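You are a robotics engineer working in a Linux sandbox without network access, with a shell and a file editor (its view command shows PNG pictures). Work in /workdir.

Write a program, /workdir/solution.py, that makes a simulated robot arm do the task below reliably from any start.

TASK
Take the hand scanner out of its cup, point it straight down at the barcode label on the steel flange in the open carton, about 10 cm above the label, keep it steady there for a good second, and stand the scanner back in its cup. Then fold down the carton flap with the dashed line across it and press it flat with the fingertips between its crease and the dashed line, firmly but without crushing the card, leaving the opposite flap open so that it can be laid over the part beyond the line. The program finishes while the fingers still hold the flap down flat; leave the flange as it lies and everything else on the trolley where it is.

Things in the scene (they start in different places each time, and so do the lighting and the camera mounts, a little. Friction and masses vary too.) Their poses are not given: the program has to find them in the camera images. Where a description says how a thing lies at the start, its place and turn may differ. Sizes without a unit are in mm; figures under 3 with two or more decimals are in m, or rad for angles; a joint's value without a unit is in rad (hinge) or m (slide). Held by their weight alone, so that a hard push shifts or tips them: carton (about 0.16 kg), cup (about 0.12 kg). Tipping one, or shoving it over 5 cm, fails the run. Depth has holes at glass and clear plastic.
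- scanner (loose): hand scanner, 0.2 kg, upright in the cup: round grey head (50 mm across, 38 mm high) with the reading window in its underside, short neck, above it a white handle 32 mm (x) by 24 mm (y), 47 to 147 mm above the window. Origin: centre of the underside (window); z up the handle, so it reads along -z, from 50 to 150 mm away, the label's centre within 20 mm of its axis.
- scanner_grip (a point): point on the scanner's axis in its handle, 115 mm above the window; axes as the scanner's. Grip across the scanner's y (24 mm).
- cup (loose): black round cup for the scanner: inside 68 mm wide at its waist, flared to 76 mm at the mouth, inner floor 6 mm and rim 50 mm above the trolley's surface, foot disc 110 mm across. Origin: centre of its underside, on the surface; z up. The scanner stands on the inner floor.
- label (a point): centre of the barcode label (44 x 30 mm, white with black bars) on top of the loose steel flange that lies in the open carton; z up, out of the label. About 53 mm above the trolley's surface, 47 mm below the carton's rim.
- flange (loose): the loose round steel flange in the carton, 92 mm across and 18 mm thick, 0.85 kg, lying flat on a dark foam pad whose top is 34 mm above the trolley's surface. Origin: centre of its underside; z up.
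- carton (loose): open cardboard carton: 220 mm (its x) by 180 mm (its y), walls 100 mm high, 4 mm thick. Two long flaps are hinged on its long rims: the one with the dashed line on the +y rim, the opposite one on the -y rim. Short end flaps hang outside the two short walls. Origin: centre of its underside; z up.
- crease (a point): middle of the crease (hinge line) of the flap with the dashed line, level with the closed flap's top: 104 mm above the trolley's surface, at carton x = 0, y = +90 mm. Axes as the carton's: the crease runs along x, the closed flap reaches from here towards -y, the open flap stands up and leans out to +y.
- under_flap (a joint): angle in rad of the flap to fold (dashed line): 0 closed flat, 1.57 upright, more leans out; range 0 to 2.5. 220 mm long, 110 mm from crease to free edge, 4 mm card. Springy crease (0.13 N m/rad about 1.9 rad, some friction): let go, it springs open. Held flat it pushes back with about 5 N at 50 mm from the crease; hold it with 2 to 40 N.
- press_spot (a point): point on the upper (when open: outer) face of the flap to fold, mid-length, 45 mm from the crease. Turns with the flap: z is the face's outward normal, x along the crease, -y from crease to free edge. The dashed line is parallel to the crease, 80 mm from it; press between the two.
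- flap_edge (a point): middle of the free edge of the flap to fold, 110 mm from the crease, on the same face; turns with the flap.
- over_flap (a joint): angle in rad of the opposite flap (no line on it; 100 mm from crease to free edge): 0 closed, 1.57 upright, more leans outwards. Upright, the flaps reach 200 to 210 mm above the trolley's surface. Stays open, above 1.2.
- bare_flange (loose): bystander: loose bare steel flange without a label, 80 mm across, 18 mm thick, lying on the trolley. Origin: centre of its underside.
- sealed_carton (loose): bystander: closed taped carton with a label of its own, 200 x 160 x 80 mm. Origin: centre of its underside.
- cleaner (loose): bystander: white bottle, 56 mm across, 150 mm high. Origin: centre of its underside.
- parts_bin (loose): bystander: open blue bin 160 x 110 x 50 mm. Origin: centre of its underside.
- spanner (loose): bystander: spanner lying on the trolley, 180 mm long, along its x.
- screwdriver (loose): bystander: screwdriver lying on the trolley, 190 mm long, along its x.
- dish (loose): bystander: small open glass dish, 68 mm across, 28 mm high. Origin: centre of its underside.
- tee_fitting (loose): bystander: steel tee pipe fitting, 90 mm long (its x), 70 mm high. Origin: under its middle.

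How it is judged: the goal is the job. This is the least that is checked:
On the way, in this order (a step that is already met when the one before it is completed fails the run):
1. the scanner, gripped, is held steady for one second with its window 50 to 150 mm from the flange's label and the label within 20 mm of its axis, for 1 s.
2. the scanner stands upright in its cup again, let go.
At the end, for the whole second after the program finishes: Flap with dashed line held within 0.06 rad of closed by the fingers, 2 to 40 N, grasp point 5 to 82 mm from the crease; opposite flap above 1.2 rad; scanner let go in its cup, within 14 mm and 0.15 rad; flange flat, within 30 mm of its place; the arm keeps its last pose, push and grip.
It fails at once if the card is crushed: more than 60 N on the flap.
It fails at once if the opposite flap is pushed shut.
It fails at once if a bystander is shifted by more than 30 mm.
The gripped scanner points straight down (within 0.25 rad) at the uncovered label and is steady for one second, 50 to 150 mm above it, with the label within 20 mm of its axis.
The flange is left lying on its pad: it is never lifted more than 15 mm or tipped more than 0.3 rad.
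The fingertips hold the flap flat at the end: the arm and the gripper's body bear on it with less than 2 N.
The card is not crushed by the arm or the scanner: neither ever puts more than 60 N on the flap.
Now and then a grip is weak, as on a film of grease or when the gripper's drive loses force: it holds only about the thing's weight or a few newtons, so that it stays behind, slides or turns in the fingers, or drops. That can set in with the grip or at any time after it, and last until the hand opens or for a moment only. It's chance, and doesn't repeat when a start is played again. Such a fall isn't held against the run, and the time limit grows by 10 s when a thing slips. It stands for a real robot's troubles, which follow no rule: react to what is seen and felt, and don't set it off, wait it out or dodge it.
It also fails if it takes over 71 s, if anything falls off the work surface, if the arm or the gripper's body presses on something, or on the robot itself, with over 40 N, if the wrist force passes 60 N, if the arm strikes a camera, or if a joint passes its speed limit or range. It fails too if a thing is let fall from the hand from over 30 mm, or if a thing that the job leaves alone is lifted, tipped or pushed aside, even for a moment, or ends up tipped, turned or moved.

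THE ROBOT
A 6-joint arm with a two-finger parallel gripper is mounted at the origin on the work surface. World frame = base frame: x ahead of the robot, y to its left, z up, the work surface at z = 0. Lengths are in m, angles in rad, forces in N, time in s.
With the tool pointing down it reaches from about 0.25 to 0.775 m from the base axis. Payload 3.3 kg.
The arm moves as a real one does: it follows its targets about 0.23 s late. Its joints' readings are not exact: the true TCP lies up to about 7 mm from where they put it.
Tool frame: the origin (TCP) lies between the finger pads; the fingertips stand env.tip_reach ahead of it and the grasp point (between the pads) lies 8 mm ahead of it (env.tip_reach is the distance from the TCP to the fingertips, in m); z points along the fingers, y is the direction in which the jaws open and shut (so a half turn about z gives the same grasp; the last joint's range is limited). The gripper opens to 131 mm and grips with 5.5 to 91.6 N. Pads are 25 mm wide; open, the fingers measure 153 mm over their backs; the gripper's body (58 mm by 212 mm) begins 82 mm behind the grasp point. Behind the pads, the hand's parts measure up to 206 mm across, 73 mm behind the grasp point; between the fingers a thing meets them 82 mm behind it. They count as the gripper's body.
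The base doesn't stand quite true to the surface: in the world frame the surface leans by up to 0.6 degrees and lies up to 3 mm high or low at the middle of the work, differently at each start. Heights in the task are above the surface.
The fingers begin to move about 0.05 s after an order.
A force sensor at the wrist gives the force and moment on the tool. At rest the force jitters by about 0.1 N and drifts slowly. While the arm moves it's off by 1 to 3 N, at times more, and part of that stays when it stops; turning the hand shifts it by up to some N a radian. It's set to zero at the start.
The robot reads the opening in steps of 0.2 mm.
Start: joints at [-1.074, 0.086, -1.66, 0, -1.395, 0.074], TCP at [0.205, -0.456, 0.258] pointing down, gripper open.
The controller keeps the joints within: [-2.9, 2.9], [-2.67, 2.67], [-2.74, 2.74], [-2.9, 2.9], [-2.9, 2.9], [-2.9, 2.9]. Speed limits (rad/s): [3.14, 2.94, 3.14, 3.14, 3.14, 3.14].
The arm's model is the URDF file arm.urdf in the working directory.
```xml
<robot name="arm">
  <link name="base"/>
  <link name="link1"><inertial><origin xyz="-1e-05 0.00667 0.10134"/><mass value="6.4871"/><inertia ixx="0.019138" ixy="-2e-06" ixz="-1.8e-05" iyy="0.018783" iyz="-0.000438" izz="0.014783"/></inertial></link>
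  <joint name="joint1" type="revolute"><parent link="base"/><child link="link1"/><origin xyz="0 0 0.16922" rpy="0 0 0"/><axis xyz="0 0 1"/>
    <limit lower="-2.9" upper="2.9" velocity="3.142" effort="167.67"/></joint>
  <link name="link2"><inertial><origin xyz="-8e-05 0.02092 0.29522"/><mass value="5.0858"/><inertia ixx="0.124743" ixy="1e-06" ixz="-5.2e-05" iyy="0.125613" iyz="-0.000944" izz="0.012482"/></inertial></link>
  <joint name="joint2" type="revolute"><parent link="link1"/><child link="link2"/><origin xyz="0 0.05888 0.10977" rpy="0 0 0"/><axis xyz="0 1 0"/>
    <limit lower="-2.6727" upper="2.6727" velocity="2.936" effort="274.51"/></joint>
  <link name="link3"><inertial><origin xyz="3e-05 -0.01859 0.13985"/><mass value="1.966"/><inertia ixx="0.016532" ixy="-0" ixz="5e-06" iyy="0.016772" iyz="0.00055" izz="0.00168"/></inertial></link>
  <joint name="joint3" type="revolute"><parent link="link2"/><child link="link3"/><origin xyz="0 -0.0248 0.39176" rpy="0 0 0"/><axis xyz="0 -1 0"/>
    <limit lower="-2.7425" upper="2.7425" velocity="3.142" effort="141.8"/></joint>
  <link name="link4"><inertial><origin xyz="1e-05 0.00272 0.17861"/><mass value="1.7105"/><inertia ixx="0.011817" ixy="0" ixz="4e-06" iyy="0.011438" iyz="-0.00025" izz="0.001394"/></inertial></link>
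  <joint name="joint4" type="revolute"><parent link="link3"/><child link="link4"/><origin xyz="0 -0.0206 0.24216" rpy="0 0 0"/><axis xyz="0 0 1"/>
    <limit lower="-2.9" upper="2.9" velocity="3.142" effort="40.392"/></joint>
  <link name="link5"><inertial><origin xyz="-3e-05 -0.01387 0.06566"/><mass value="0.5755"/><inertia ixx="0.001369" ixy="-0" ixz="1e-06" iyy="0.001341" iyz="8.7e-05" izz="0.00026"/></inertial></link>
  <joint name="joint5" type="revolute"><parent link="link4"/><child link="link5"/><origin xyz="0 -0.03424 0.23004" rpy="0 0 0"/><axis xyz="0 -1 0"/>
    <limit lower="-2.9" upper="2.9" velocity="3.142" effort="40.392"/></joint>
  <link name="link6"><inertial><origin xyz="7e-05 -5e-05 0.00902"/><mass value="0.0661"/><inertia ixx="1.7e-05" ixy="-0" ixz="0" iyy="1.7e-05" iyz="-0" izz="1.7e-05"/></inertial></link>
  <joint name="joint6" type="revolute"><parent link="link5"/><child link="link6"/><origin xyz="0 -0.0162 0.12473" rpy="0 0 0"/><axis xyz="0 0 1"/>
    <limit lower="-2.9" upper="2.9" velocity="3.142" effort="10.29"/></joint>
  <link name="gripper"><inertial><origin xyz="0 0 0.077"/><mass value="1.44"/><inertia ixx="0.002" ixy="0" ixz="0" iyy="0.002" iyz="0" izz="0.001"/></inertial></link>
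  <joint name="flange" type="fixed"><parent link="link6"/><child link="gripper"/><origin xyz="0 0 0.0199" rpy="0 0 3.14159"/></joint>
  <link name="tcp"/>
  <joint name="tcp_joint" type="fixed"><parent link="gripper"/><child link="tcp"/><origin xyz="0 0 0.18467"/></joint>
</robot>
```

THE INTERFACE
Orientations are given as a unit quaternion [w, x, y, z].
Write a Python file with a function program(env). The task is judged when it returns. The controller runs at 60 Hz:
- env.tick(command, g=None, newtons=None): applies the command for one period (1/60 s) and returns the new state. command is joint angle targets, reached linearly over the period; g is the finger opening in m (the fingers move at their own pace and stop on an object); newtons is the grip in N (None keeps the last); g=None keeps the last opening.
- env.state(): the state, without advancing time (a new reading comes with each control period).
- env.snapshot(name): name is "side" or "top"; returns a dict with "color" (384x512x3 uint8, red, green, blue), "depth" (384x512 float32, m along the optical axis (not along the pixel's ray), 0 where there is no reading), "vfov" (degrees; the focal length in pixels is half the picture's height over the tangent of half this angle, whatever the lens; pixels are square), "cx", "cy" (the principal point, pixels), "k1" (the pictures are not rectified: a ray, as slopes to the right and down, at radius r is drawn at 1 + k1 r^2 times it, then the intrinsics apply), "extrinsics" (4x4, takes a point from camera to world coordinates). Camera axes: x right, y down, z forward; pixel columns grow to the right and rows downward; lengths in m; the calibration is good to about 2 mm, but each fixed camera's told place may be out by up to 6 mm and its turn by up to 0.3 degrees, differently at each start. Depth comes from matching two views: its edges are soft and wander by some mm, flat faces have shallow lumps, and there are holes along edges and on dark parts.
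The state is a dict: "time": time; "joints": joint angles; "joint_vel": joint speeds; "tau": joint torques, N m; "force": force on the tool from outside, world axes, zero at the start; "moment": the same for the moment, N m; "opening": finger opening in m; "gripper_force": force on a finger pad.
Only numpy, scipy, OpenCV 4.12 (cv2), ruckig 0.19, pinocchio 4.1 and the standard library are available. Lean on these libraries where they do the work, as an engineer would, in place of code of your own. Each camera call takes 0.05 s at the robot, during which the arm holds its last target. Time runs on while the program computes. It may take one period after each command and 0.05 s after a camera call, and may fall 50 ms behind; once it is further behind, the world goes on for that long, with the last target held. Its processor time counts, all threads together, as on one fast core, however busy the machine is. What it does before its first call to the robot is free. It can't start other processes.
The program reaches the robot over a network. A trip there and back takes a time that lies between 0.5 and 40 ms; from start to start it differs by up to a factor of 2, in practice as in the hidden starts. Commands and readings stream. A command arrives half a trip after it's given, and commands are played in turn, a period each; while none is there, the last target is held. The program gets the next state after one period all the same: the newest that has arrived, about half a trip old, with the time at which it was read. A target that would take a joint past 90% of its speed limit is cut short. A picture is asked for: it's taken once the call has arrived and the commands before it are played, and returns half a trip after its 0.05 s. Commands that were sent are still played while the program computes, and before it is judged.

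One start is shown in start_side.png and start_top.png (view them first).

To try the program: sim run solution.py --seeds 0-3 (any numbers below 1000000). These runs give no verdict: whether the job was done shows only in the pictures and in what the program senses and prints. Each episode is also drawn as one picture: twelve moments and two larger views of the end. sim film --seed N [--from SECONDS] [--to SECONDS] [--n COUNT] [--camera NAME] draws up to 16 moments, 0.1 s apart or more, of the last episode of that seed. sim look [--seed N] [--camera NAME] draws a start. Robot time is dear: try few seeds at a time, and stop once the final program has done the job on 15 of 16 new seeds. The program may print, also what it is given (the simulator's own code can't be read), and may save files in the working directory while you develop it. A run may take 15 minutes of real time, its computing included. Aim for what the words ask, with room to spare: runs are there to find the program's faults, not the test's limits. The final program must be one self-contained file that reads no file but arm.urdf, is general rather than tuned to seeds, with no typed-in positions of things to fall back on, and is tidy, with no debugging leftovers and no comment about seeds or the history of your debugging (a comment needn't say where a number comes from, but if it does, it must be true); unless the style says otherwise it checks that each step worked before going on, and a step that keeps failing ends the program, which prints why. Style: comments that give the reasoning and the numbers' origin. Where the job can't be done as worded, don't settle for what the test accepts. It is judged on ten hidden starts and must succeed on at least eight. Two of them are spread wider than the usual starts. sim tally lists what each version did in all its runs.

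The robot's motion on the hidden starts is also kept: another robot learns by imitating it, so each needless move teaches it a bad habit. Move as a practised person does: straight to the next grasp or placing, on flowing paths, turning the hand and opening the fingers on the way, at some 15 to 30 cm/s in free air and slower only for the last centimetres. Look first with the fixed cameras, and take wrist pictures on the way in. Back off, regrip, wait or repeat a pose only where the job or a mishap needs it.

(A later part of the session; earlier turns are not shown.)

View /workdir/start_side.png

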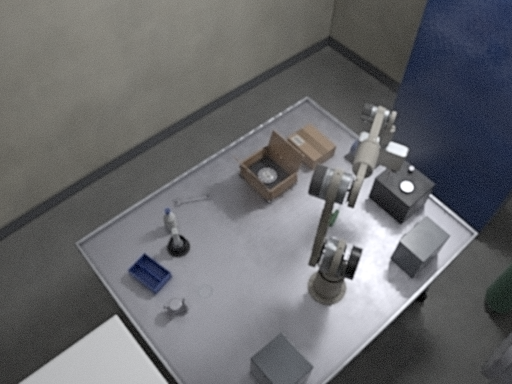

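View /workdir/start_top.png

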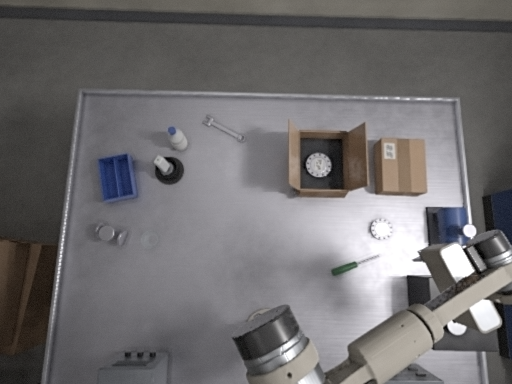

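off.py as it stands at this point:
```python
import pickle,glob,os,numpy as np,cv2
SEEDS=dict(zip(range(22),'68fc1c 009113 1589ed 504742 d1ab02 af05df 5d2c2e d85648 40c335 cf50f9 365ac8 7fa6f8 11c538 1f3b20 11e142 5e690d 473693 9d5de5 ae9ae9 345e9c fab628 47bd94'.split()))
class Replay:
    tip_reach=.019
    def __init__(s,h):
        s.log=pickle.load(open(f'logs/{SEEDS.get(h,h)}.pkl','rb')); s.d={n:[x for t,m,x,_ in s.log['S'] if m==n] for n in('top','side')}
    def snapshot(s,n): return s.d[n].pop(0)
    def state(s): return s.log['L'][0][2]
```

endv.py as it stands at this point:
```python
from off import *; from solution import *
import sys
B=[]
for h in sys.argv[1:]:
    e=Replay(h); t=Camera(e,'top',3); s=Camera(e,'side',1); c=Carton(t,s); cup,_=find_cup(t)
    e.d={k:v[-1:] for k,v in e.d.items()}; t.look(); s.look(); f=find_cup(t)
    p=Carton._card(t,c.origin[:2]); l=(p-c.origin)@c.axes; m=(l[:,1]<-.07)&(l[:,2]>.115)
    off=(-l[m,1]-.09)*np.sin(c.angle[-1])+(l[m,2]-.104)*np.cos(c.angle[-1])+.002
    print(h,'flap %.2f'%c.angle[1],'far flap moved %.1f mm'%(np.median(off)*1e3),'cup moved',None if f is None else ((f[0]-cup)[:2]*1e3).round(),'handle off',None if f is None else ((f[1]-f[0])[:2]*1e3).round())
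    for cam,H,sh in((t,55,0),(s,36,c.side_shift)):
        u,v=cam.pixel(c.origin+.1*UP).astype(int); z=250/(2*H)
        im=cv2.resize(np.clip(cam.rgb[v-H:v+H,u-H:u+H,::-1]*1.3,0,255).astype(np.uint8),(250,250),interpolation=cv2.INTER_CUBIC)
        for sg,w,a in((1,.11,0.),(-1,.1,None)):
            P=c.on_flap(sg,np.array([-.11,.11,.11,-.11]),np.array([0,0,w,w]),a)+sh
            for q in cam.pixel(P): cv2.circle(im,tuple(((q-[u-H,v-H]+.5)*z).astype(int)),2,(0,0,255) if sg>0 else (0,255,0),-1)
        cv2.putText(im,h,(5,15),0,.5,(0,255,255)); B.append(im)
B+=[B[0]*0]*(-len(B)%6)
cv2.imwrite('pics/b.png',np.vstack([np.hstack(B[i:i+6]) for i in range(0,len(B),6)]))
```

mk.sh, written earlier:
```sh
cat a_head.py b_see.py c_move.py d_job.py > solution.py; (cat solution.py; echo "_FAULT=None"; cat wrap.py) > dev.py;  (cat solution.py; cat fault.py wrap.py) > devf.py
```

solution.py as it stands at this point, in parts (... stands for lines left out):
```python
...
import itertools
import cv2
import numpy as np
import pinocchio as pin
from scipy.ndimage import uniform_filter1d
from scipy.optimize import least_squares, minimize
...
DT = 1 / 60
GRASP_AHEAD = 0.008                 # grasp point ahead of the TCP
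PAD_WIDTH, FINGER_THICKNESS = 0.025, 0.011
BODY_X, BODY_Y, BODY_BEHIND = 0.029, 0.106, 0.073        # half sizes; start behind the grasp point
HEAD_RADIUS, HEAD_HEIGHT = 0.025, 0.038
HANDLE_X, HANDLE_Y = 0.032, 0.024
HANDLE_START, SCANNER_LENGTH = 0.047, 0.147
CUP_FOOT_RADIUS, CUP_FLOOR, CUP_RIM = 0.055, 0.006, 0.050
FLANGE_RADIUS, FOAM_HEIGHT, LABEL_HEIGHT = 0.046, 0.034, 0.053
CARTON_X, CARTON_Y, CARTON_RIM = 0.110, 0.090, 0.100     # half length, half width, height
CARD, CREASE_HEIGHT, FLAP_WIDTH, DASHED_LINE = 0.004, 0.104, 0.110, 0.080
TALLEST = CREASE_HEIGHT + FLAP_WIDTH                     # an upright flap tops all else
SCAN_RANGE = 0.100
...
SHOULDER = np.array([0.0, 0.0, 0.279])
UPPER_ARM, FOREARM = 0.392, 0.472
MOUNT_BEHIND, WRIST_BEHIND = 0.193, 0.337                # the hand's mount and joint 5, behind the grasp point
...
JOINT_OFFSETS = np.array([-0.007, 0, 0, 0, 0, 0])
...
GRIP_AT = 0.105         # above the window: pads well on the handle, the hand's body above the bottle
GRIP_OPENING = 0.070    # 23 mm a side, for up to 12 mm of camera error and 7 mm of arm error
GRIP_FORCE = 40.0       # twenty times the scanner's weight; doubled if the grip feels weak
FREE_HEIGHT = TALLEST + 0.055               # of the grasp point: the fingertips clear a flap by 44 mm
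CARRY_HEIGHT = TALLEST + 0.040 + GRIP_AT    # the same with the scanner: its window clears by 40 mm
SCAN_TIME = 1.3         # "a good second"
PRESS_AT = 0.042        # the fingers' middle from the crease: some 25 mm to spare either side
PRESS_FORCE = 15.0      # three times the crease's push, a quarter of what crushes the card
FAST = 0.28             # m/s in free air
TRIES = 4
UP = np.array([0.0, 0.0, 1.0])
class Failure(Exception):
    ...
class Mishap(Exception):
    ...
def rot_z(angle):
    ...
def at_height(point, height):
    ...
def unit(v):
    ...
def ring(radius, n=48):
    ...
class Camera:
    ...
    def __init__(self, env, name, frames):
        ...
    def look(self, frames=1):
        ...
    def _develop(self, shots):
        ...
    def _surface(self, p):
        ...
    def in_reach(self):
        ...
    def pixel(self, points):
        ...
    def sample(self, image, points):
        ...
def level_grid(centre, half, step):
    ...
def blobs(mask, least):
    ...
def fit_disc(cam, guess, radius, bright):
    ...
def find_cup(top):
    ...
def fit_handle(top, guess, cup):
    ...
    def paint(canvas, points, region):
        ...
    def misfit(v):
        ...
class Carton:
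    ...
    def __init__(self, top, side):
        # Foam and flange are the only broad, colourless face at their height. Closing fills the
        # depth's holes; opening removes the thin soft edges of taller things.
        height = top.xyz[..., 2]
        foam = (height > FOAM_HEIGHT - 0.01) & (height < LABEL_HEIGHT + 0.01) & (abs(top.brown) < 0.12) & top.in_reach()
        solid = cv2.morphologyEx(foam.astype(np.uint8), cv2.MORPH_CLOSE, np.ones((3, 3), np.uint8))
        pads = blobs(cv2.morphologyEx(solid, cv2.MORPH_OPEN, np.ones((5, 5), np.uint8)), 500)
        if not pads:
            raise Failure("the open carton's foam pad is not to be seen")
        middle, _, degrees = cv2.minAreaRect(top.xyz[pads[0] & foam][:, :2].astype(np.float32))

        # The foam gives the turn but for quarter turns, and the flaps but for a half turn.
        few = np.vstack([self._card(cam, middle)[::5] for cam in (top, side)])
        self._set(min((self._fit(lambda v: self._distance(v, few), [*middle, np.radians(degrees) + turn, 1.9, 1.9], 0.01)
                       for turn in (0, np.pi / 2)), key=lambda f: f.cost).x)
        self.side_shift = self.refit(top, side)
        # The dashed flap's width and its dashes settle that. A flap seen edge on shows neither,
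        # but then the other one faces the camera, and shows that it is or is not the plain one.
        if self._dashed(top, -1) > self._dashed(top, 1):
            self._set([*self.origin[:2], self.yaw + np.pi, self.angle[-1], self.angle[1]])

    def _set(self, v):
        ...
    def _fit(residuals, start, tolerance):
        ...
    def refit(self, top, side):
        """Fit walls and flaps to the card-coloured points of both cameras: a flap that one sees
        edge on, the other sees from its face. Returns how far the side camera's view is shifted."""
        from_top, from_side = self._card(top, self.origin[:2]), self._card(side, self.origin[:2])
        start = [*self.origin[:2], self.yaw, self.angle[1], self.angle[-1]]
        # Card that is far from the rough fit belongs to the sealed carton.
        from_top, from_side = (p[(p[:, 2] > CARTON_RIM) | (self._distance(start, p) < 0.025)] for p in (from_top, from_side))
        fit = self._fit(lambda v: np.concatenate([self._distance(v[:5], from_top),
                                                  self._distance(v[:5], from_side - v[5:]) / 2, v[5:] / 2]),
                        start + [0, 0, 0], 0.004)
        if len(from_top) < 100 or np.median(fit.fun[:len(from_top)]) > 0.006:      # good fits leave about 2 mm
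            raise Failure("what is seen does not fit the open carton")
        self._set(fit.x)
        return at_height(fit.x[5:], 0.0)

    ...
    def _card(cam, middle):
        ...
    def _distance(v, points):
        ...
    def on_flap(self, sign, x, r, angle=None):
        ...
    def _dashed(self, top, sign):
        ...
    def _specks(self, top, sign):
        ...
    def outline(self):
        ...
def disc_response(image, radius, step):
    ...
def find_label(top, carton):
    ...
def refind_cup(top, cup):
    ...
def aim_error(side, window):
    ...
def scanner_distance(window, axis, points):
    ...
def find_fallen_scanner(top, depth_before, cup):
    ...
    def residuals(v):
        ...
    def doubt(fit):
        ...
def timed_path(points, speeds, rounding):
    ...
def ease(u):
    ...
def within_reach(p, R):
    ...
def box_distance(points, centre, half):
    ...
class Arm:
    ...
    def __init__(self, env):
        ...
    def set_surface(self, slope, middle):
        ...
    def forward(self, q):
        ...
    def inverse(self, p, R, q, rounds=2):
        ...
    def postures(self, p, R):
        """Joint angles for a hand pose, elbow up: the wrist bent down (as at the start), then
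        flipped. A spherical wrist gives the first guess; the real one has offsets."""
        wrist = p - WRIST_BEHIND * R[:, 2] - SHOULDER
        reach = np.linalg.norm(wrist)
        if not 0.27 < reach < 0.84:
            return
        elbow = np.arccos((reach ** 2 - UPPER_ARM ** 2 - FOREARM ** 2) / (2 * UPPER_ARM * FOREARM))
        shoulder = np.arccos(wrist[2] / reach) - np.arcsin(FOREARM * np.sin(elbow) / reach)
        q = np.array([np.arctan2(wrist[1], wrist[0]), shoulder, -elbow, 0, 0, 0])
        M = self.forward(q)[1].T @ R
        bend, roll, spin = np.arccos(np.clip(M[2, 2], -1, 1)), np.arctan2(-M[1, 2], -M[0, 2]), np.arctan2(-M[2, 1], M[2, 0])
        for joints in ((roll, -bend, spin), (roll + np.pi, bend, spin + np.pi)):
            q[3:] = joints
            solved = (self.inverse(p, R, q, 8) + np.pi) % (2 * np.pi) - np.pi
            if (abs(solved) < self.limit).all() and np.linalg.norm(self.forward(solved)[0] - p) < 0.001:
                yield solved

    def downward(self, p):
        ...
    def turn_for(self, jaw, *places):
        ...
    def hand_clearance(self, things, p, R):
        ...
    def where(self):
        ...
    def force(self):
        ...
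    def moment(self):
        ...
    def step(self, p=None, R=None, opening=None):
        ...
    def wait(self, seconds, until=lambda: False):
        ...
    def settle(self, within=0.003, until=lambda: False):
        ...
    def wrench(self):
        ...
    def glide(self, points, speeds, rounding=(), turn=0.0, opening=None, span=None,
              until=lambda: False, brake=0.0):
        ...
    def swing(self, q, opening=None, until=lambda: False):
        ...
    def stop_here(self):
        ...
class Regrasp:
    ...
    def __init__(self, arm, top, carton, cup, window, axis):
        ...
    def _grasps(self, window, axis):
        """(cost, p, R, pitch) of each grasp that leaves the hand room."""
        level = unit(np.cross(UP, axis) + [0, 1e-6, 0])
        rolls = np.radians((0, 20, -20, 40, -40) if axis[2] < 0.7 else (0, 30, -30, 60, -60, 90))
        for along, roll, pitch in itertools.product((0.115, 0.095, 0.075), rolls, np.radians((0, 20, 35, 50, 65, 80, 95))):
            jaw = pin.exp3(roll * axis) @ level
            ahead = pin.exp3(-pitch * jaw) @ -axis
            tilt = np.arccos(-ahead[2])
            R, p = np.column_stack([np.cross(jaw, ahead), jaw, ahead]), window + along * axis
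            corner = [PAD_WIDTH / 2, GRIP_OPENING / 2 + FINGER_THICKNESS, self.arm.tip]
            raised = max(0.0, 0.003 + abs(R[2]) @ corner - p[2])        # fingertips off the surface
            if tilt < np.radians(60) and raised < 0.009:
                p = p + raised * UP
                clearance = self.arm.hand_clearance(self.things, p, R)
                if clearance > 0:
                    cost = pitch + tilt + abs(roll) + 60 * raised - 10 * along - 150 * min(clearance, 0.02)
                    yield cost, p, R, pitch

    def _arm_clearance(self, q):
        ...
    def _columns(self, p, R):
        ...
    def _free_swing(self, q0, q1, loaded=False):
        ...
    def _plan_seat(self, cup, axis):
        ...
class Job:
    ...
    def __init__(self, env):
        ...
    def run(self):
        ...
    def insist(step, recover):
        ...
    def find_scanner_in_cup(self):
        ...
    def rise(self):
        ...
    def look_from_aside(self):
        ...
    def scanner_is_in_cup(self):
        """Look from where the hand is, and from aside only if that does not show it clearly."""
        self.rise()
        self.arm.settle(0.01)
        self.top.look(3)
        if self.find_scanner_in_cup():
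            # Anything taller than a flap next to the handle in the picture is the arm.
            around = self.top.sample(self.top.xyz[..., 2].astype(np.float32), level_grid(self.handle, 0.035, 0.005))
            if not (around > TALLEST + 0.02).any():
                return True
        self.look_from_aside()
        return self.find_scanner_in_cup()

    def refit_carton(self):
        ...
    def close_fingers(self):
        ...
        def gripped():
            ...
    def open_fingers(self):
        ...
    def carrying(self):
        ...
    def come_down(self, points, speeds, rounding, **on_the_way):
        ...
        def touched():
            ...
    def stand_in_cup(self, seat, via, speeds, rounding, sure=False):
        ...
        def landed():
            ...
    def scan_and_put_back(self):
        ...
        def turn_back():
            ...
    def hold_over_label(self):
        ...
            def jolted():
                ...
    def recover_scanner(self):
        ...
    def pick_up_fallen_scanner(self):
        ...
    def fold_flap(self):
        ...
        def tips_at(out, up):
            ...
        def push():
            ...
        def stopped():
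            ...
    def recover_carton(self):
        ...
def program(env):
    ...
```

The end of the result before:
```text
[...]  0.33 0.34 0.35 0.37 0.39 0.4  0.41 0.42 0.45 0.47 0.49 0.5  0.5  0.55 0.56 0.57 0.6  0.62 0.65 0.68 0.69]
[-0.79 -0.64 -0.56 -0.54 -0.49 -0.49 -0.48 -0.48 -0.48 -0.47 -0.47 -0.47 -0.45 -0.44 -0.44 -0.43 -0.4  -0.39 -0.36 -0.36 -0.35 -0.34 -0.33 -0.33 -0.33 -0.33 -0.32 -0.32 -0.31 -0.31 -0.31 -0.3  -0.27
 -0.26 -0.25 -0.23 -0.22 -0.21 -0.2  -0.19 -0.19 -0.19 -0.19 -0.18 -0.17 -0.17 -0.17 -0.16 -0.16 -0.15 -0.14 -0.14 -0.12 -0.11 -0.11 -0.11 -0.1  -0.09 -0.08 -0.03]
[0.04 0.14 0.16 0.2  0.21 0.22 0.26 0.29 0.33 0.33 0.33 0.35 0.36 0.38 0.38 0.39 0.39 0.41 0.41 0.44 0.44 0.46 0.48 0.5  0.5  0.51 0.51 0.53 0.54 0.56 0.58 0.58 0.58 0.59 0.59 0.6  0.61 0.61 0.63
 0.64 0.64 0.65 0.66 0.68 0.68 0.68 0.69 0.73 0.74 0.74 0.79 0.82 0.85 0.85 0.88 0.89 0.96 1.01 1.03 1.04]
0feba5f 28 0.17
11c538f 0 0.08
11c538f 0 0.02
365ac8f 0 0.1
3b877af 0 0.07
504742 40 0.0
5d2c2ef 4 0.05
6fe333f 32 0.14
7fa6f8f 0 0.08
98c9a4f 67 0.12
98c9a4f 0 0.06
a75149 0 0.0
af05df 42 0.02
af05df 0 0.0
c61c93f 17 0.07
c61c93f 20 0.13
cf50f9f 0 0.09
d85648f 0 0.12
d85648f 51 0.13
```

```bash
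cd /workdir && cat > v21.py <<'E'
from off import *; from solution import *
for h in '0feba5f 504742 5d2c2ef 6fe333f 98c9a4f af05df c61c93f d85648f'.split():
    e=Replay(h); t=Camera(e,'top',3); c,g=find_cup(t); _,y0=fit_handle(t,g,c)
    print(h,[(round(a,1),b[:40]) for a,b,_ in e.log['N']])
    while len(e.d['top'])>=3:
        t.look(3); x=find_cup(t)
        if x:
            p,y=fit_handle(t,x[1],x[0]); z=t.xyz[...,2].astype(np.float32)
            print('   ',[int((t.sample(z,level_grid(p,r,.005))>TALLEST+.02).sum()) for r in(.02,.025,.03,.035)],'dyaw %.0f'%np.degrees((y-y0+np.pi/2)%np.pi-np.pi/2))
E
python3 v21.py
```

```text
0feba5f [(5.7, 'touch offset 2.7 opening 23.8'), (10.8, 'label scanned'), (12.0, 'the grip feels weak: squeezing harder'), (14.7, 'the scanner landed at the height of the '), (17.1, 'the scanner landed at the height of the '), (19.6, "the cup's floor was not felt where it sh"), (26.1, 'flap held flat with 20 N, -0 mm from the')]
    [0, 5, 19, 37] dyaw 2
504742 [(0, 'start R [[ 0.41 -0.91 -0.  ]\n [-0.91 -0.'), (0, '1.993586619877856'), (0, 'go'), (4.4, 'hover'), (6.0, 'pre'), (7.1, 'grip 0.023842000000000002 39.99684691429'), (8.5, 'lift'), (11.9, 'scan'), (13.2, 'scan 0.023842000000000002 39.99638557434'), (16.7, 'back'), (18.5, 'set 0.023842000000000002 [-0.04448415 -0'), (19.0, 'released'), (21.8, 'preflap'), (24.4, 'press'), (26.3, 'hit'), (27.8, 'end'), (27.8, '[-5.79802291 -2.10707975 18.00537872] [ ')]
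    [4, 9, 18, 30] dyaw 23
5d2c2ef [(6.1, 'the grip feels weak: squeezing harder'), (6.5, 'the scanner slipped out of the fingers'), (8.1, 'regrasping with the hand pitched 35 degr'), (30.6, 'label scanned'), (40.9, 'flap held flat with 16 N, +3 mm from the')]
    [0, 0, 2, 4] dyaw 20
6fe333f [(5.5, 'touch offset 6.6 opening 23.8'), (10.8, 'label scanned'), (16.1, "the cup's floor was not felt where it sh"), (23.0, 'flap held flat with 18 N, +0 mm from the')]
    [1, 6, 16, 32] dyaw 5
98c9a4f [(6.2, 'the grip feels weak: squeezing harder'), (10.7, 'the grip stayed weak, so the scanner was'), (14.6, 'the grip feels weak: squeezing harder'), (14.8, 'the scanner slipped out of the fingers'), (18.2, 'the grip feels weak: squeezing harder'), (22.9, 'label scanned'), (34.6, 'flap held flat with 18 N, +2 mm from the')]
    [54, 78, 102, 124] dyaw -74
    [0, 0, 1, 3] dyaw 14
af05df [(0, 'start R [[ 0.41 -0.91 -0.  ]\n [-0.91 -0.'), (0, '1.9936057861023497'), (0, 'go'), (4.5, 'hover'), (6.1, 'pre'), (7.2, 'grip 0.023842000000000002 39.99192059040'), (8.6, 'lift'), (12.3, 'scan'), (13.7, 'scan 0.023842000000000002 39.99184548854'), (17.5, 'back'), (19.3, 'set 0.023842000000000002 [-0.20570963 -0'), (19.8, 'released'), (22.9, 'preflap'), (25.6, 'press'), (27.1, 'hit'), (28.6, 'end'), (28.6, '[-4.13291655 -2.64923596 15.18795594] [-')]
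    [22, 36, 54, 76] dyaw -13
    [0, 0, 0, 0] dyaw 2
c61c93f [(5.1, 'the grip feels weak: squeezing harder'), (5.8, 'the scanner slipped out of the fingers'), (8.8, 'the grip feels weak: squeezing harder'), (13.5, 'the grip stayed weak, so the scanner was'), (21.1, 'label scanned'), (30.3, 'flap held flat with 21 N, +0 mm from the')]
    [0, 3, 9, 21] dyaw 3
    [0, 3, 10, 21] dyaw 6
d85648f [(6.0, 'the grip feels weak: squeezing harder'), (7.2, 'the scanner slipped out of the fingers'), (9.4, 'regrasping with the hand pitched 20 degr'), (32.0, 'label scanned'), (39.6, "the cup's floor was not felt where it sh"), (46.1, 'flap held flat with 16 N, +4 mm from the')]
    [0, 0, 0, 0] dyaw -17
    [17, 31, 47, 65] dyaw 68
```

```bash
cd /workdir && python3 - <<'E'
s=open('d_job.py').read()
s=s.replace('''            # Anything taller than a flap next to the handle in the picture is the arm.
            around = self.top.sample(self.top.xyz[..., 2].astype(np.float32), level_grid(self.handle, 0.035, 0.005))
            if not (around > TALLEST + 0.02).any():
''','''            # To be gripped again, the handle's whole top must show. What tops a flap is the arm.
            around = self.top.sample(self.top.xyz[..., 2].astype(np.float32), level_grid(self.handle, 0.02, 0.005))
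            if self.scanned or not (around > TALLEST + 0.02).any():
''')
open('d_job.py','w').write(s)
E
sh mk.sh; awk 'length>120{print FILENAME": "FNR": "length}' solution.py; python3 -m pyflakes solution.py 2>/dev/null; for c in $(grep -oE '^[A-Z_, ]+ =' solution.py | tr -d '=' | tr ',' ' '); do n=$(grep -cw $c solution.py); [ $n -lt 2 ] && echo unused $c; done; sim run dev.py --seeds 200-203 | grep -v -e printed: -e drawn
```

```text
solution.py: 264: 121
solution.py: 296: 125
solution.py: 576: 124
solution.py: 732: 123
seed 200: ran (21.57 s, 0.28 s of it while the program computed)
  peaks (forces smoothed over 0.04 s; joint_speed as a share of its limit): {'wrist_N': 22.4, 'joint_speed': 0.49}
    [5.5] touch offset 2.7 opening 23.8
    [10.1] label scanned
    [20.2] flap held flat with 22 N, +3 mm from the expected height
    logs/f6534f.pkl
seed 201: ran (22.5 s, 0.32 s of it while the program computed)
  peaks (forces smoothed over 0.04 s; joint_speed as a share of its limit): {'wrist_N': 15.87, 'joint_speed': 0.33}
    [5.6] touch offset -2.5 opening 24.4
    [10.5] label scanned
    [21.1] flap held flat with 15 N, +1 mm from the expected height
    logs/cc90a8.pkl
seed 202: ran (23.63 s, 0.29 s of it while the program computed)
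  peaks (forces smoothed over 0.04 s; joint_speed as a share of its limit): {'wrist_N': 24.22, 'joint_speed': 0.32}
    [5.3] touch offset 0.7 opening 24.0
    [10.6] label scanned
    [22.2] flap held flat with 24 N, -0 mm from the expected height
    logs/f3f43a.pkl
seed 203: ran (23.39 s, 0.34 s of it while the program computed)
  peaks (forces smoothed over 0.04 s; joint_speed as a share of its limit): {'wrist_N': 16.24, 'joint_speed': 0.29}
    [5.6] touch offset -2.7 opening 23.8
    [10.7] label scanned
    [22.0] flap held flat with 16 N, +4 mm from the expected height
    logs/702d06.pkl
4 run
```

```bash
cd /workdir && python3 - <<'E'
import ast
before=ast.dump(ast.parse(open('solution.py').read()))
def rep(f,a,b):
    s=open(f).read(); assert a in s,a; open(f,'w').write(s.replace(a,b))
rep('b_see.py',"lambda v: self._distance(v, few), [*middle, np.radians(degrees) + turn, 1.9, 1.9], 0.01)","lambda v: self._distance(v, few),\n                                 [*middle, np.radians(degrees) + turn, 1.9, 1.9], 0.01)")
rep('b_see.py',"(self._distance(start, p) < 0.025)] for p in","(self._distance(start, p) < 0.025)]\n                               for p in")
rep('c_move.py',"        bend, roll, spin = np.arccos(np.clip(M[2, 2], -1, 1)), np.arctan2(-M[1, 2], -M[0, 2]), np.arctan2(-M[2, 1], M[2, 0])","        bend, roll, spin = (np.arccos(np.clip(M[2, 2], -1, 1)), np.arctan2(-M[1, 2], -M[0, 2]),\n                            np.arctan2(-M[2, 1], M[2, 0]))")
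rep('c_move.py',"rolls, np.radians((0, 20, 35","rolls,\n                                                    np.radians((0, 20, 35")
import os; os.system('sh mk.sh')
print(before==ast.dump(ast.parse(open('solution.py').read())))
E
awk 'length>120{print FNR": "length}' solution.py; sim run dev.py --seeds 204-209 | grep -v -e printed: -e drawn
```

```text
True
seed 204: ran (23.72 s, 0.37 s of it while the program computed)
  peaks (forces smoothed over 0.04 s; joint_speed as a share of its limit): {'wrist_N': 16.91, 'joint_speed': 0.28}
    [5.8] touch offset 0.6 opening 24.2
    [11.1] label scanned
    [22.3] flap held flat with 16 N, +4 mm from the expected height
    logs/93b678.pkl
seed 205: ran (24.31 s, 0.57 s of it while the program computed)
  peaks (forces smoothed over 0.04 s; joint_speed as a share of its limit): {'wrist_N': 23.04, 'joint_speed': 0.31}
    [5.9] touch offset -0.4 opening 24.9
    [11.3] label scanned
    [22.8] flap held flat with 22 N, +2 mm from the expected height
    logs/1f6af3.pkl
seed 206: ran (22.27 s, 0.39 s of it while the program computed)
  peaks (forces smoothed over 0.04 s; joint_speed as a share of its limit): {'wrist_N': 17.86, 'joint_speed': 0.67}
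    [5.6] touch offset -0.0 opening 24.4
    [10.4] label scanned
    [20.8] flap held flat with 17 N, +0 mm from the expected height
    logs/2a4b2b.pkl
seed 207: ran (21.99 s, 0.39 s of it while the program computed)
  peaks (forces smoothed over 0.04 s; joint_speed as a share of its limit): {'wrist_N': 21.67, 'joint_speed': 0.31}
    [5.3] touch offset -0.0 opening 24.0
    [10.2] label scanned
    [20.6] flap held flat with 21 N, +4 mm from the expected height
    logs/2415f6.pkl
seed 208: ran (28.54 s, 0.17 s of it while the program computed)
  peaks (forces smoothed over 0.04 s; joint_speed as a share of its limit): {'wrist_N': 20.89, 'joint_speed': 0.57}
    [5.2] touch offset 0.8 opening 23.8
    [5.3] the grip feels weak: squeezing harder
    [6.0] the scanner slipped out of the fingers
    [8.9] touch offset 0.7 opening 24.0
    [9.0] the grip feels weak: squeezing harder
    [9.7] the scanner slipped out of the fingers
    [12.6] touch offset 0.7 opening 24.0
    [16.9] label scanned
    [27.1] flap held flat with 20 N, +3 mm from the expected height
    logs/4a3c9f.pkl
seed 209: ran (22.09 s, 0.16 s of it while the program computed)
  peaks (forces smoothed over 0.04 s; joint_speed as a share of its limit): {'wrist_N': 16.86, 'joint_speed': 0.66}
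    [5.3] touch offset 6.6 opening 23.8
    [10.0] label scanned
    [20.7] flap held flat with 16 N, +2 mm from the expected height
    logs/6f0673.pkl
6 run
```

```bash
cd /workdir && python3 endv.py f6534f cc90a8 f3f43a 702d06 93b678 1f6af3 2a4b2b 2415f6 4a3c9f 6f0673; python3 - <<'E'
import pickle,numpy as np
for h in '2a4b2b 4a3c9f 6f0673 f6534f'.split():
    L=pickle.load(open(f'logs/{h}.pkl','rb'))['L']
    v=np.array([abs(np.array(s['joint_vel'])) for _,_,s in L]); i,j=np.unravel_index(v.argmax(),v.shape); print(h,L[i][2]['time'],j,v.max())
E
sim film --seed 208 --from 4.5 --to 14 --n 16; ls -t pics | head -3
```

View /workdir/pics/b.png

```text
f6534f flap 1.79 far flap moved -0.2 mm cup moved [-0.  0.] handle off [-8. -5.]
cc90a8 flap 1.74 far flap moved -1.2 mm cup moved [-0. -0.] handle off [-4. -3.]
f3f43a flap 1.78 far flap moved -1.2 mm cup moved [0. 0.] handle off [-2. -3.]
702d06 flap 1.94 far flap moved -1.5 mm cup moved [-0. -0.] handle off [-3.  4.]
93b678 flap 1.97 far flap moved -0.2 mm cup moved [-1. -1.] handle off [-6. -4.]
1f6af3 flap 1.91 far flap moved -1.0 mm cup moved [0. 0.] handle off [ 0. -2.]
2a4b2b flap 2.12 far flap moved -1.7 mm cup moved [-0.  0.] handle off [ 0. -5.]
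2415f6 flap 1.79 far flap moved -0.5 mm cup moved [ 0. -0.] handle off [ 1. -5.]
4a3c9f flap 2.10 far flap moved -1.1 mm cup moved [-2. -3.] handle off [-1. -8.]
6f0673 flap 2.07 far flap moved -1.8 mm cup moved [-3. -3.] handle off [-3. -5.]
2a4b2b 17.0333 5 2.1029248815059307
4a3c9f 23.45 5 1.7951008872852567
6f0673 16.7583 5 2.068904272827012
f6534f 16.6833 5 1.529384952833489
picture: /workdir/pics/part_0_208.png
part_0_208.png
b.png
film_124_209.png
```

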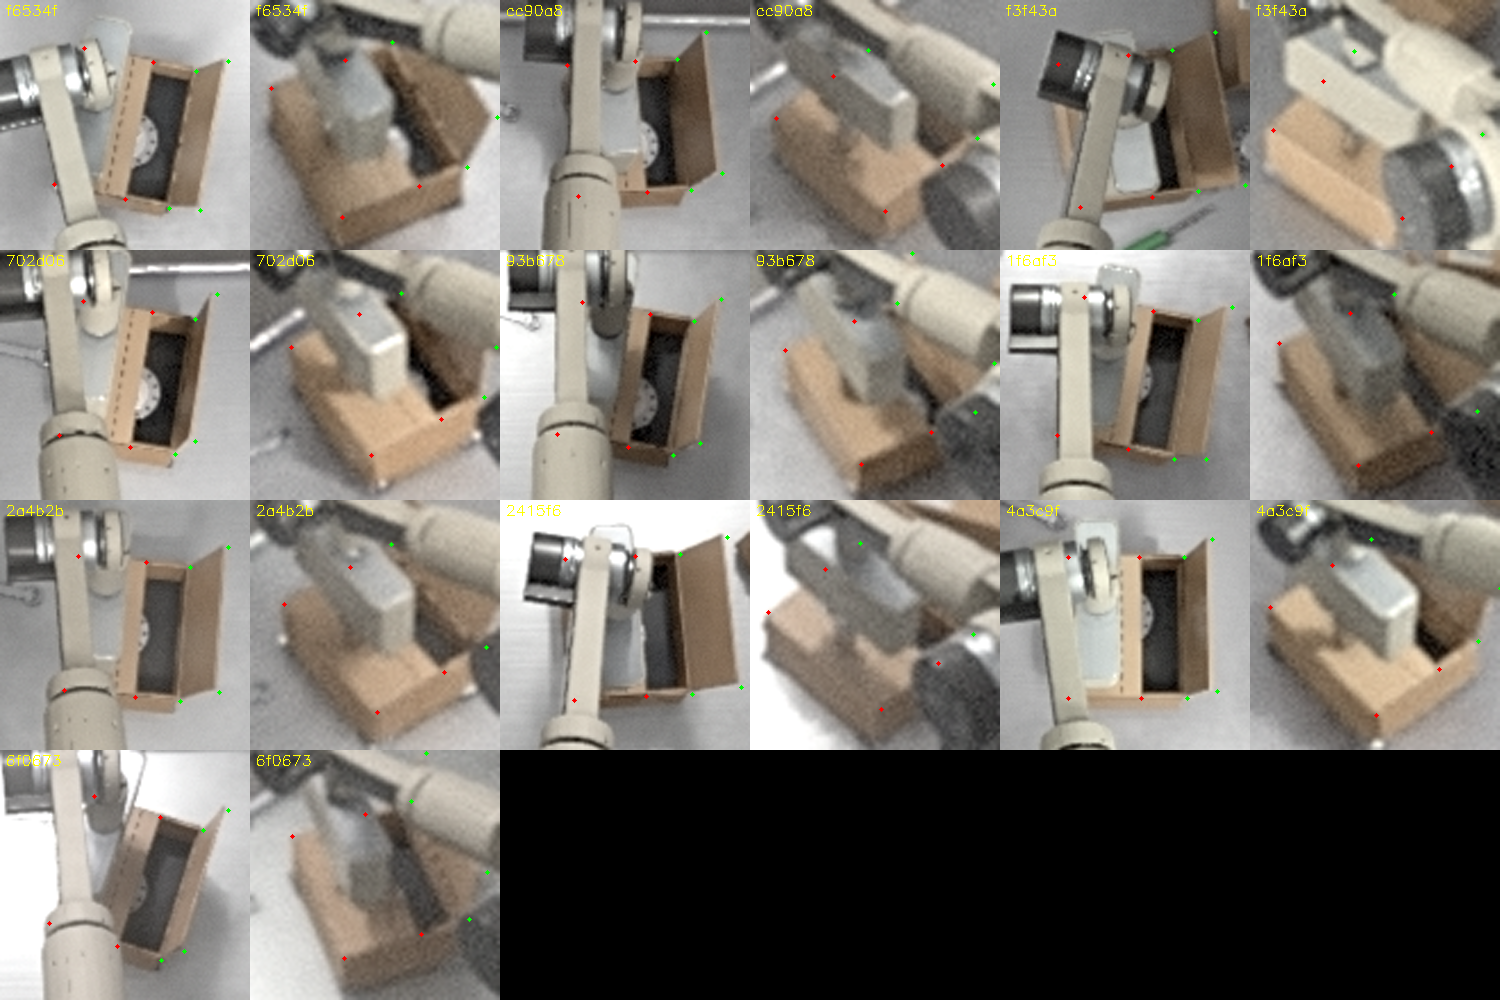

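View /workdir/pics/part_0_208.png

```bash
cd /workdir && sim run dev.py --seeds 210-215 | grep -v -e printed:
```

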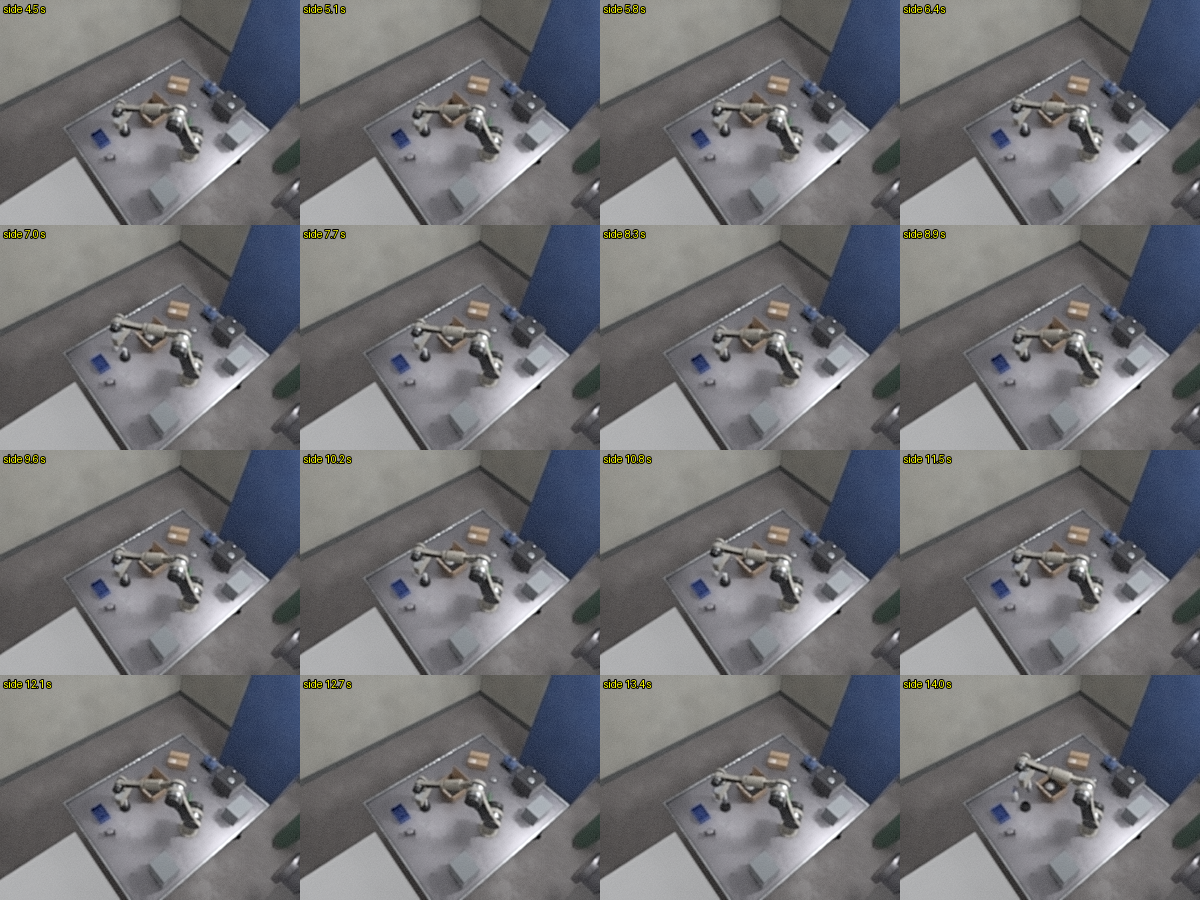

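```text
seed 210: ran (21.57 s, 0.27 s of it while the program computed)
  peaks (forces smoothed over 0.04 s; joint_speed as a share of its limit): {'wrist_N': 20.63, 'joint_speed': 0.67}
    [5.1] touch offset 6.6 opening 23.8
    [9.6] label scanned
    [20.2] flap held flat with 20 N, -0 mm from the expected height
    logs/31e17c.pkl
seed 211: ran (22.57 s, 0.25 s of it while the program computed)
  peaks (forces smoothed over 0.04 s; joint_speed as a share of its limit): {'wrist_N': 20.3, 'joint_speed': 0.24}
    [5.3] touch offset 6.6 opening 23.8
    [10.2] label scanned
    [21.2] flap held flat with 20 N, +1 mm from the expected height
    logs/0679ce.pkl
seed 212: ran (22.8 s, 0.35 s of it while the program computed)
  peaks (forces smoothed over 0.04 s; joint_speed as a share of its limit): {'wrist_N': 21.2, 'joint_speed': 0.52}
    [5.6] touch offset 2.3 opening 24.8
    [10.7] label scanned
    [21.4] flap held flat with 21 N, +5 mm from the expected height
    logs/470d2d.pkl
seed 213: ran (18.92 s, 0.28 s of it while the program computed)
  peaks (forces smoothed over 0.04 s; joint_speed as a share of its limit): {'wrist_N': 23.22, 'joint_speed': 0.47}
    [4.6] touch offset -4.6 opening 24.0
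    [8.6] label scanned
    [17.5] flap held flat with 23 N, +3 mm from the expected height
    logs/b3fa8a.pkl
seed 214: ran (22.25 s, 0.35 s of it while the program computed)
  peaks (forces smoothed over 0.04 s; joint_speed as a share of its limit): {'wrist_N': 19.9, 'joint_speed': 0.46}
    [5.5] touch offset -0.5 opening 24.6
    [10.2] label scanned
    [20.8] flap held flat with 19 N, +3 mm from the expected height
    logs/997b49.pkl
seed 215: ran (24.39 s, 0.74 s of it while the program computed)
  peaks (forces smoothed over 0.04 s; joint_speed as a share of its limit): {'wrist_N': 22.18, 'joint_speed': 0.43}
    [5.9] touch offset -0.8 opening 23.8
    [11.2] label scanned
    [23.0] flap held flat with 22 N, +1 mm from the expected height
    logs/eb8903.pkl
seed 210 drawn, picture: /workdir/pics/film_130_210.png
seed 211 drawn, picture: /workdir/pics/film_130_211.png
seed 212 drawn, picture: /workdir/pics/film_130_212.png
seed 213 drawn, picture: /workdir/pics/film_130_213.png
seed 214 drawn, picture: /workdir/pics/film_130_214.png
seed 215 drawn, picture: /workdir/pics/film_130_215.png
6 run
```

```bash
cd /workdir && python3 endv.py 31e17c 0679ce 470d2d b3fa8a 997b49 eb8903; cat > v22.py <<'E'
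from off import *; from solution import *
for h in 'f6534f cc90a8 f3f43a 702d06 93b678 1f6af3 2a4b2b 2415f6 4a3c9f 6f0673 31e17c 0679ce 470d2d b3fa8a 997b49 eb8903'.split():
    e=Replay(h); t=Camera(e,'top',3); s=Camera(e,'side',1); c=Carton(t,s); l=find_label(t,c); s.look()
    er=aim_error(s,at_height(l,LABEL_HEIGHT+SCAN_RANGE)+c.side_shift)
    print(h,None if er is None else (round(np.hypot(*er[:2])*1e3),round(er[2]*1e3)))
E
python3 v22.py; sim run solution.py --seeds 216; sim tally | tail -8; grep -n -i -E 'seed|debug|todo' solution.py
```

View /workdir/pics/b.png

```text
31e17c flap 2.14 far flap moved -0.3 mm cup moved [-0. -1.] handle off [ 4. -5.]
0679ce flap 2.11 far flap moved -0.7 mm cup moved [-2. -2.] handle off [ -6. -10.]
470d2d flap 1.99 far flap moved -0.6 mm cup moved [0. 0.] handle off [-3. -2.]
b3fa8a flap 1.88 far flap moved -1.1 mm cup moved None handle off None
997b49 flap 1.80 far flap moved -0.4 mm cup moved [-0. -0.] handle off [-1. -4.]
eb8903 flap 2.21 far flap moved -1.6 mm cup moved [ 0. -0.] handle off [-4.  1.]
f6534f (3, -7)
cc90a8 (2, 5)
f3f43a (4, 2)
702d06 (6, -5)
93b678 (6, 4)
1f6af3 (1, -15)
2a4b2b (2, 7)
2415f6 (2, -15)
4a3c9f (0, -7)
6f0673 (2, -11)
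31e17c (0, -15)
0679ce (5, 12)
470d2d (0, 4)
b3fa8a (0, -3)
997b49 (8, -3)
eb8903 (2, -4)
seed 216: ran (22.75 s, 0.16 s of it while the program computed)
  peaks (forces smoothed over 0.04 s; joint_speed as a share of its limit): {'wrist_N': 17.52, 'joint_speed': 0.34}
  printed:
    label scanned
    flap held flat with 17 N, +3 mm from the expected height
seed 216 drawn, picture: /workdir/pics/film_131_216.png
1 run
version 10, look.py: 32 runs, on seeds 100-131; peak wrist force 0 N, highest fall 0 mm, largest shift of a thing to be left alone 0 mm
version 11, dev.py: 4 runs, on seeds 106,116,120,124; peak wrist force 24 N, highest fall 0 mm, largest shift of a thing to be left alone 11 mm
version 12, devf.py: 6 runs, on seeds 100-105; peak wrist force 55 N, highest fall 221 mm, largest shift of a thing to be left alone 5 mm
version 13, dev.py: 4 runs, on seeds 12,106,120,124; peak wrist force 19 N, highest fall 0 mm, largest shift of a thing to be left alone 2 mm
version 14, devf.py: 3 runs, on seeds 100-101,103; peak wrist force 44 N, highest fall 7 mm, largest shift of a thing to be left alone 2 mm
version 15, dev.py: 4 runs, on seeds 200-203; peak wrist force 24 N, highest fall 0 mm, largest shift of a thing to be left alone 2 mm
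version 16, dev.py: 12 runs, on seeds 204-215; peak wrist force 23 N, highest fall 0 mm, largest shift of a thing to be left alone 2 mm
version 17, solution.py as it stands: 1 runs, on seeds 216; peak wrist force 18 N, highest fall 0 mm, largest shift of a thing to be left alone 0 mm
```

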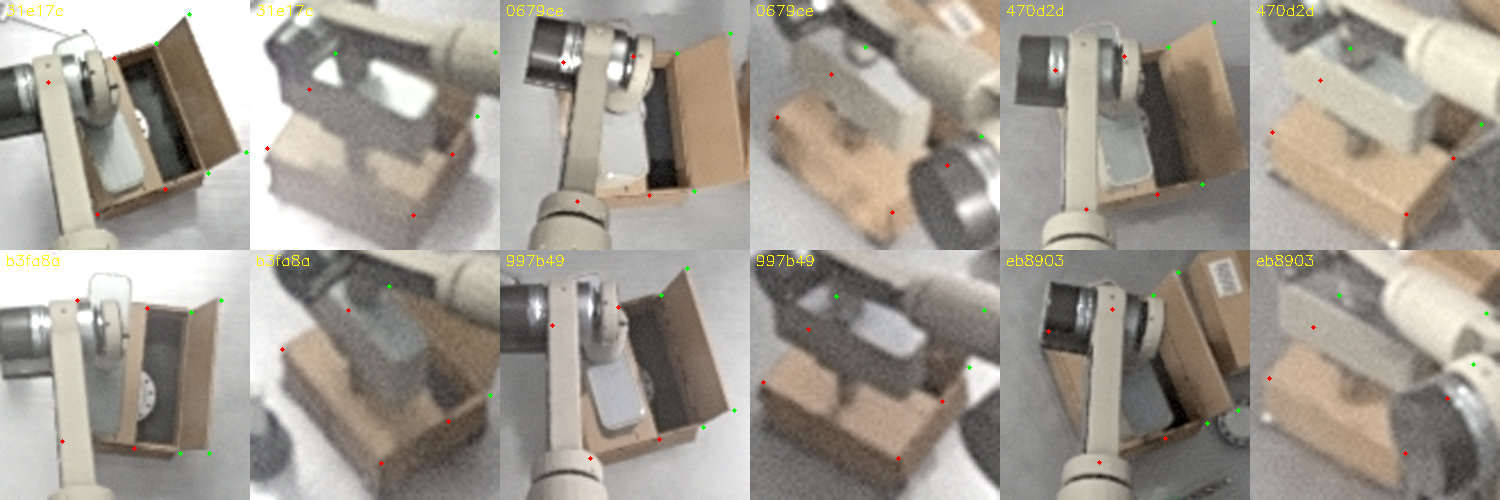

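```bash
cd /workdir && python3 - <<'E'
from off import *; from solution import *
B=[]
for h in('b3fa8a','0679ce'):
    e=Replay(h); t=Camera(e,'top',3); s=Camera(e,'side',1); cup,_=find_cup(t); e.d={k:v[-1:] for k,v in e.d.items()}
    for k in range(2):
        for cam,H in((t,55),(s,30)):
            if k: cam.look()
            u,v=cam.pixel(cup+.06*UP).astype(int); B.append(cv2.resize(np.clip(cam.rgb[v-H:v+H,u-H:u+H,::-1],0,255).astype(np.uint8),(320,320),interpolation=cv2.INTER_CUBIC))
cv2.imwrite('pics/b.png',np.vstack([np.hstack(B[:4]),np.hstack(B[4:])]))
E
sim tally
```

View /workdir/pics/b.png

View /workdir/pics/film_131_216.png

```text
versions 1-5: 44 runs
version 6, dev.py: 6 runs, on seeds 22-27; peak wrist force 30 N, highest fall 0 mm, largest shift of a thing to be left alone 12 mm
version 7, devf.py: 8 runs, on seeds 6-13; peak wrist force 27 N, highest fall 192 mm, largest shift of a thing to be left alone 103 mm
version 8, dev.py: 6 runs, on seeds 0-2,4,6-7; peak wrist force 21 N, highest fall 0 mm, largest shift of a thing to be left alone 2 mm
version 9, tt.py: 1 runs, on seeds 6; peak wrist force 0 N, highest fall 0 mm, largest shift of a thing to be left alone 0 mm
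version 10, look.py: 32 runs, on seeds 100-131; peak wrist force 0 N, highest fall 0 mm, largest shift of a thing to be left alone 0 mm
version 11, dev.py: 4 runs, on seeds 106,116,120,124; peak wrist force 24 N, highest fall 0 mm, largest shift of a thing to be left alone 11 mm
version 12, devf.py: 6 runs, on seeds 100-105; peak wrist force 55 N, highest fall 221 mm, largest shift of a thing to be left alone 5 mm
version 13, dev.py: 4 runs, on seeds 12,106,120,124; peak wrist force 19 N, highest fall 0 mm, largest shift of a thing to be left alone 2 mm
version 14, devf.py: 3 runs, on seeds 100-101,103; peak wrist force 44 N, highest fall 7 mm, largest shift of a thing to be left alone 2 mm
version 15, dev.py: 4 runs, on seeds 200-203; peak wrist force 24 N, highest fall 0 mm, largest shift of a thing to be left alone 2 mm
version 16, dev.py: 12 runs, on seeds 204-215; peak wrist force 23 N, highest fall 0 mm, largest shift of a thing to be left alone 2 mm
version 17, solution.py as it stands: 1 runs, on seeds 216; peak wrist force 18 N, highest fall 0 mm, largest shift of a thing to be left alone 0 mm
```

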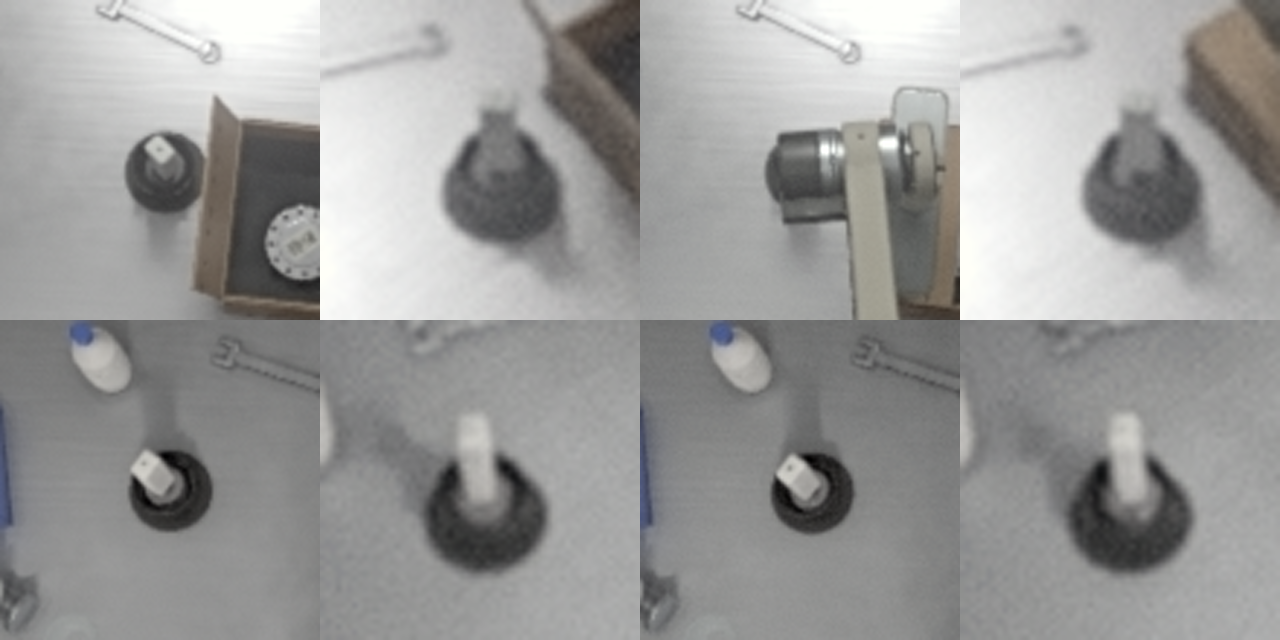

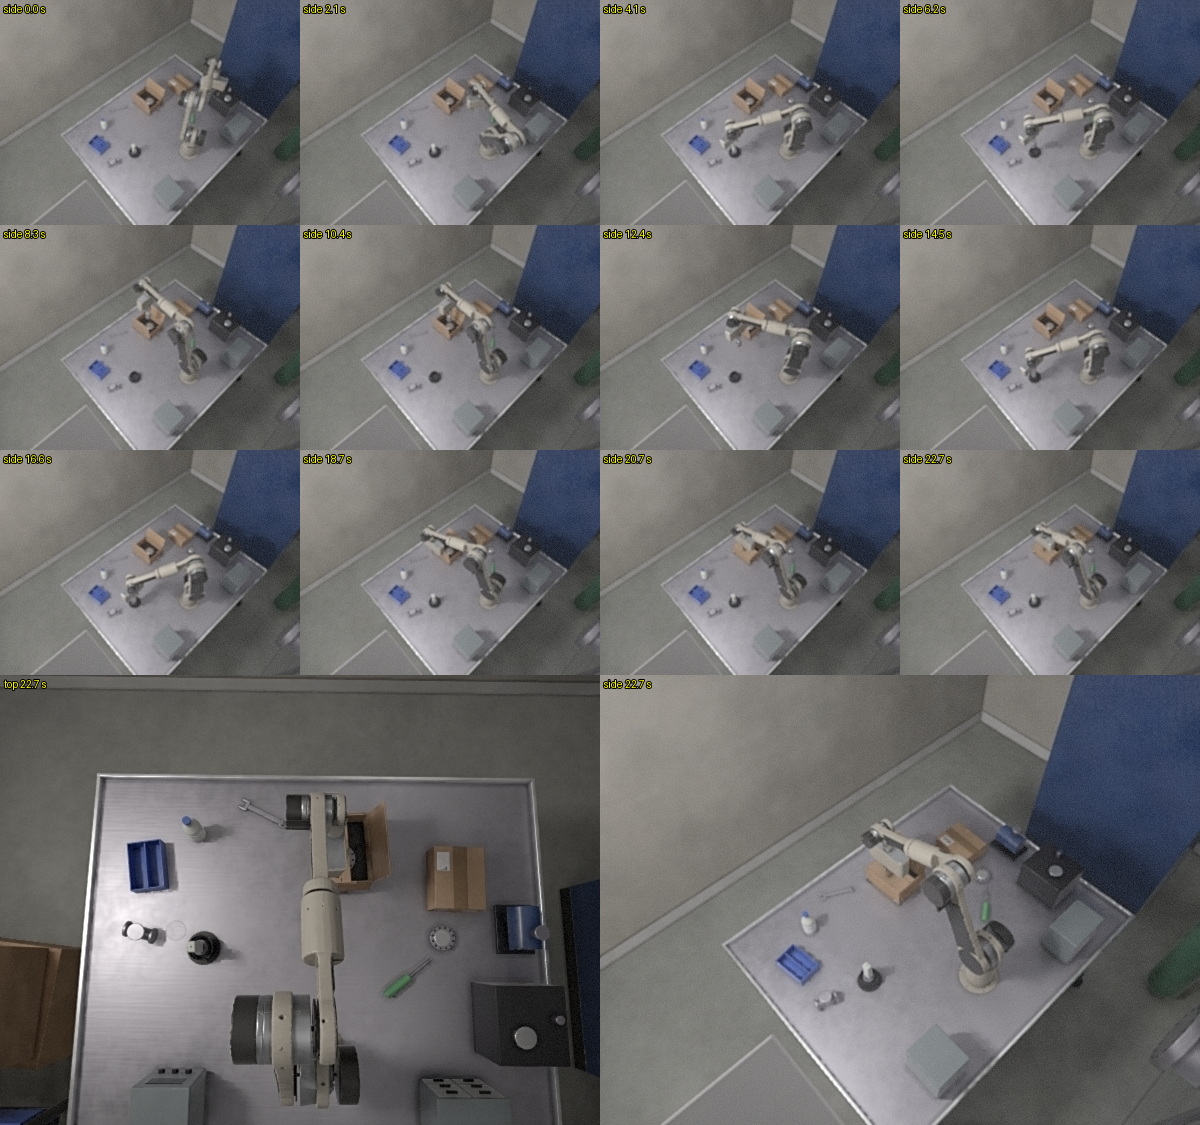

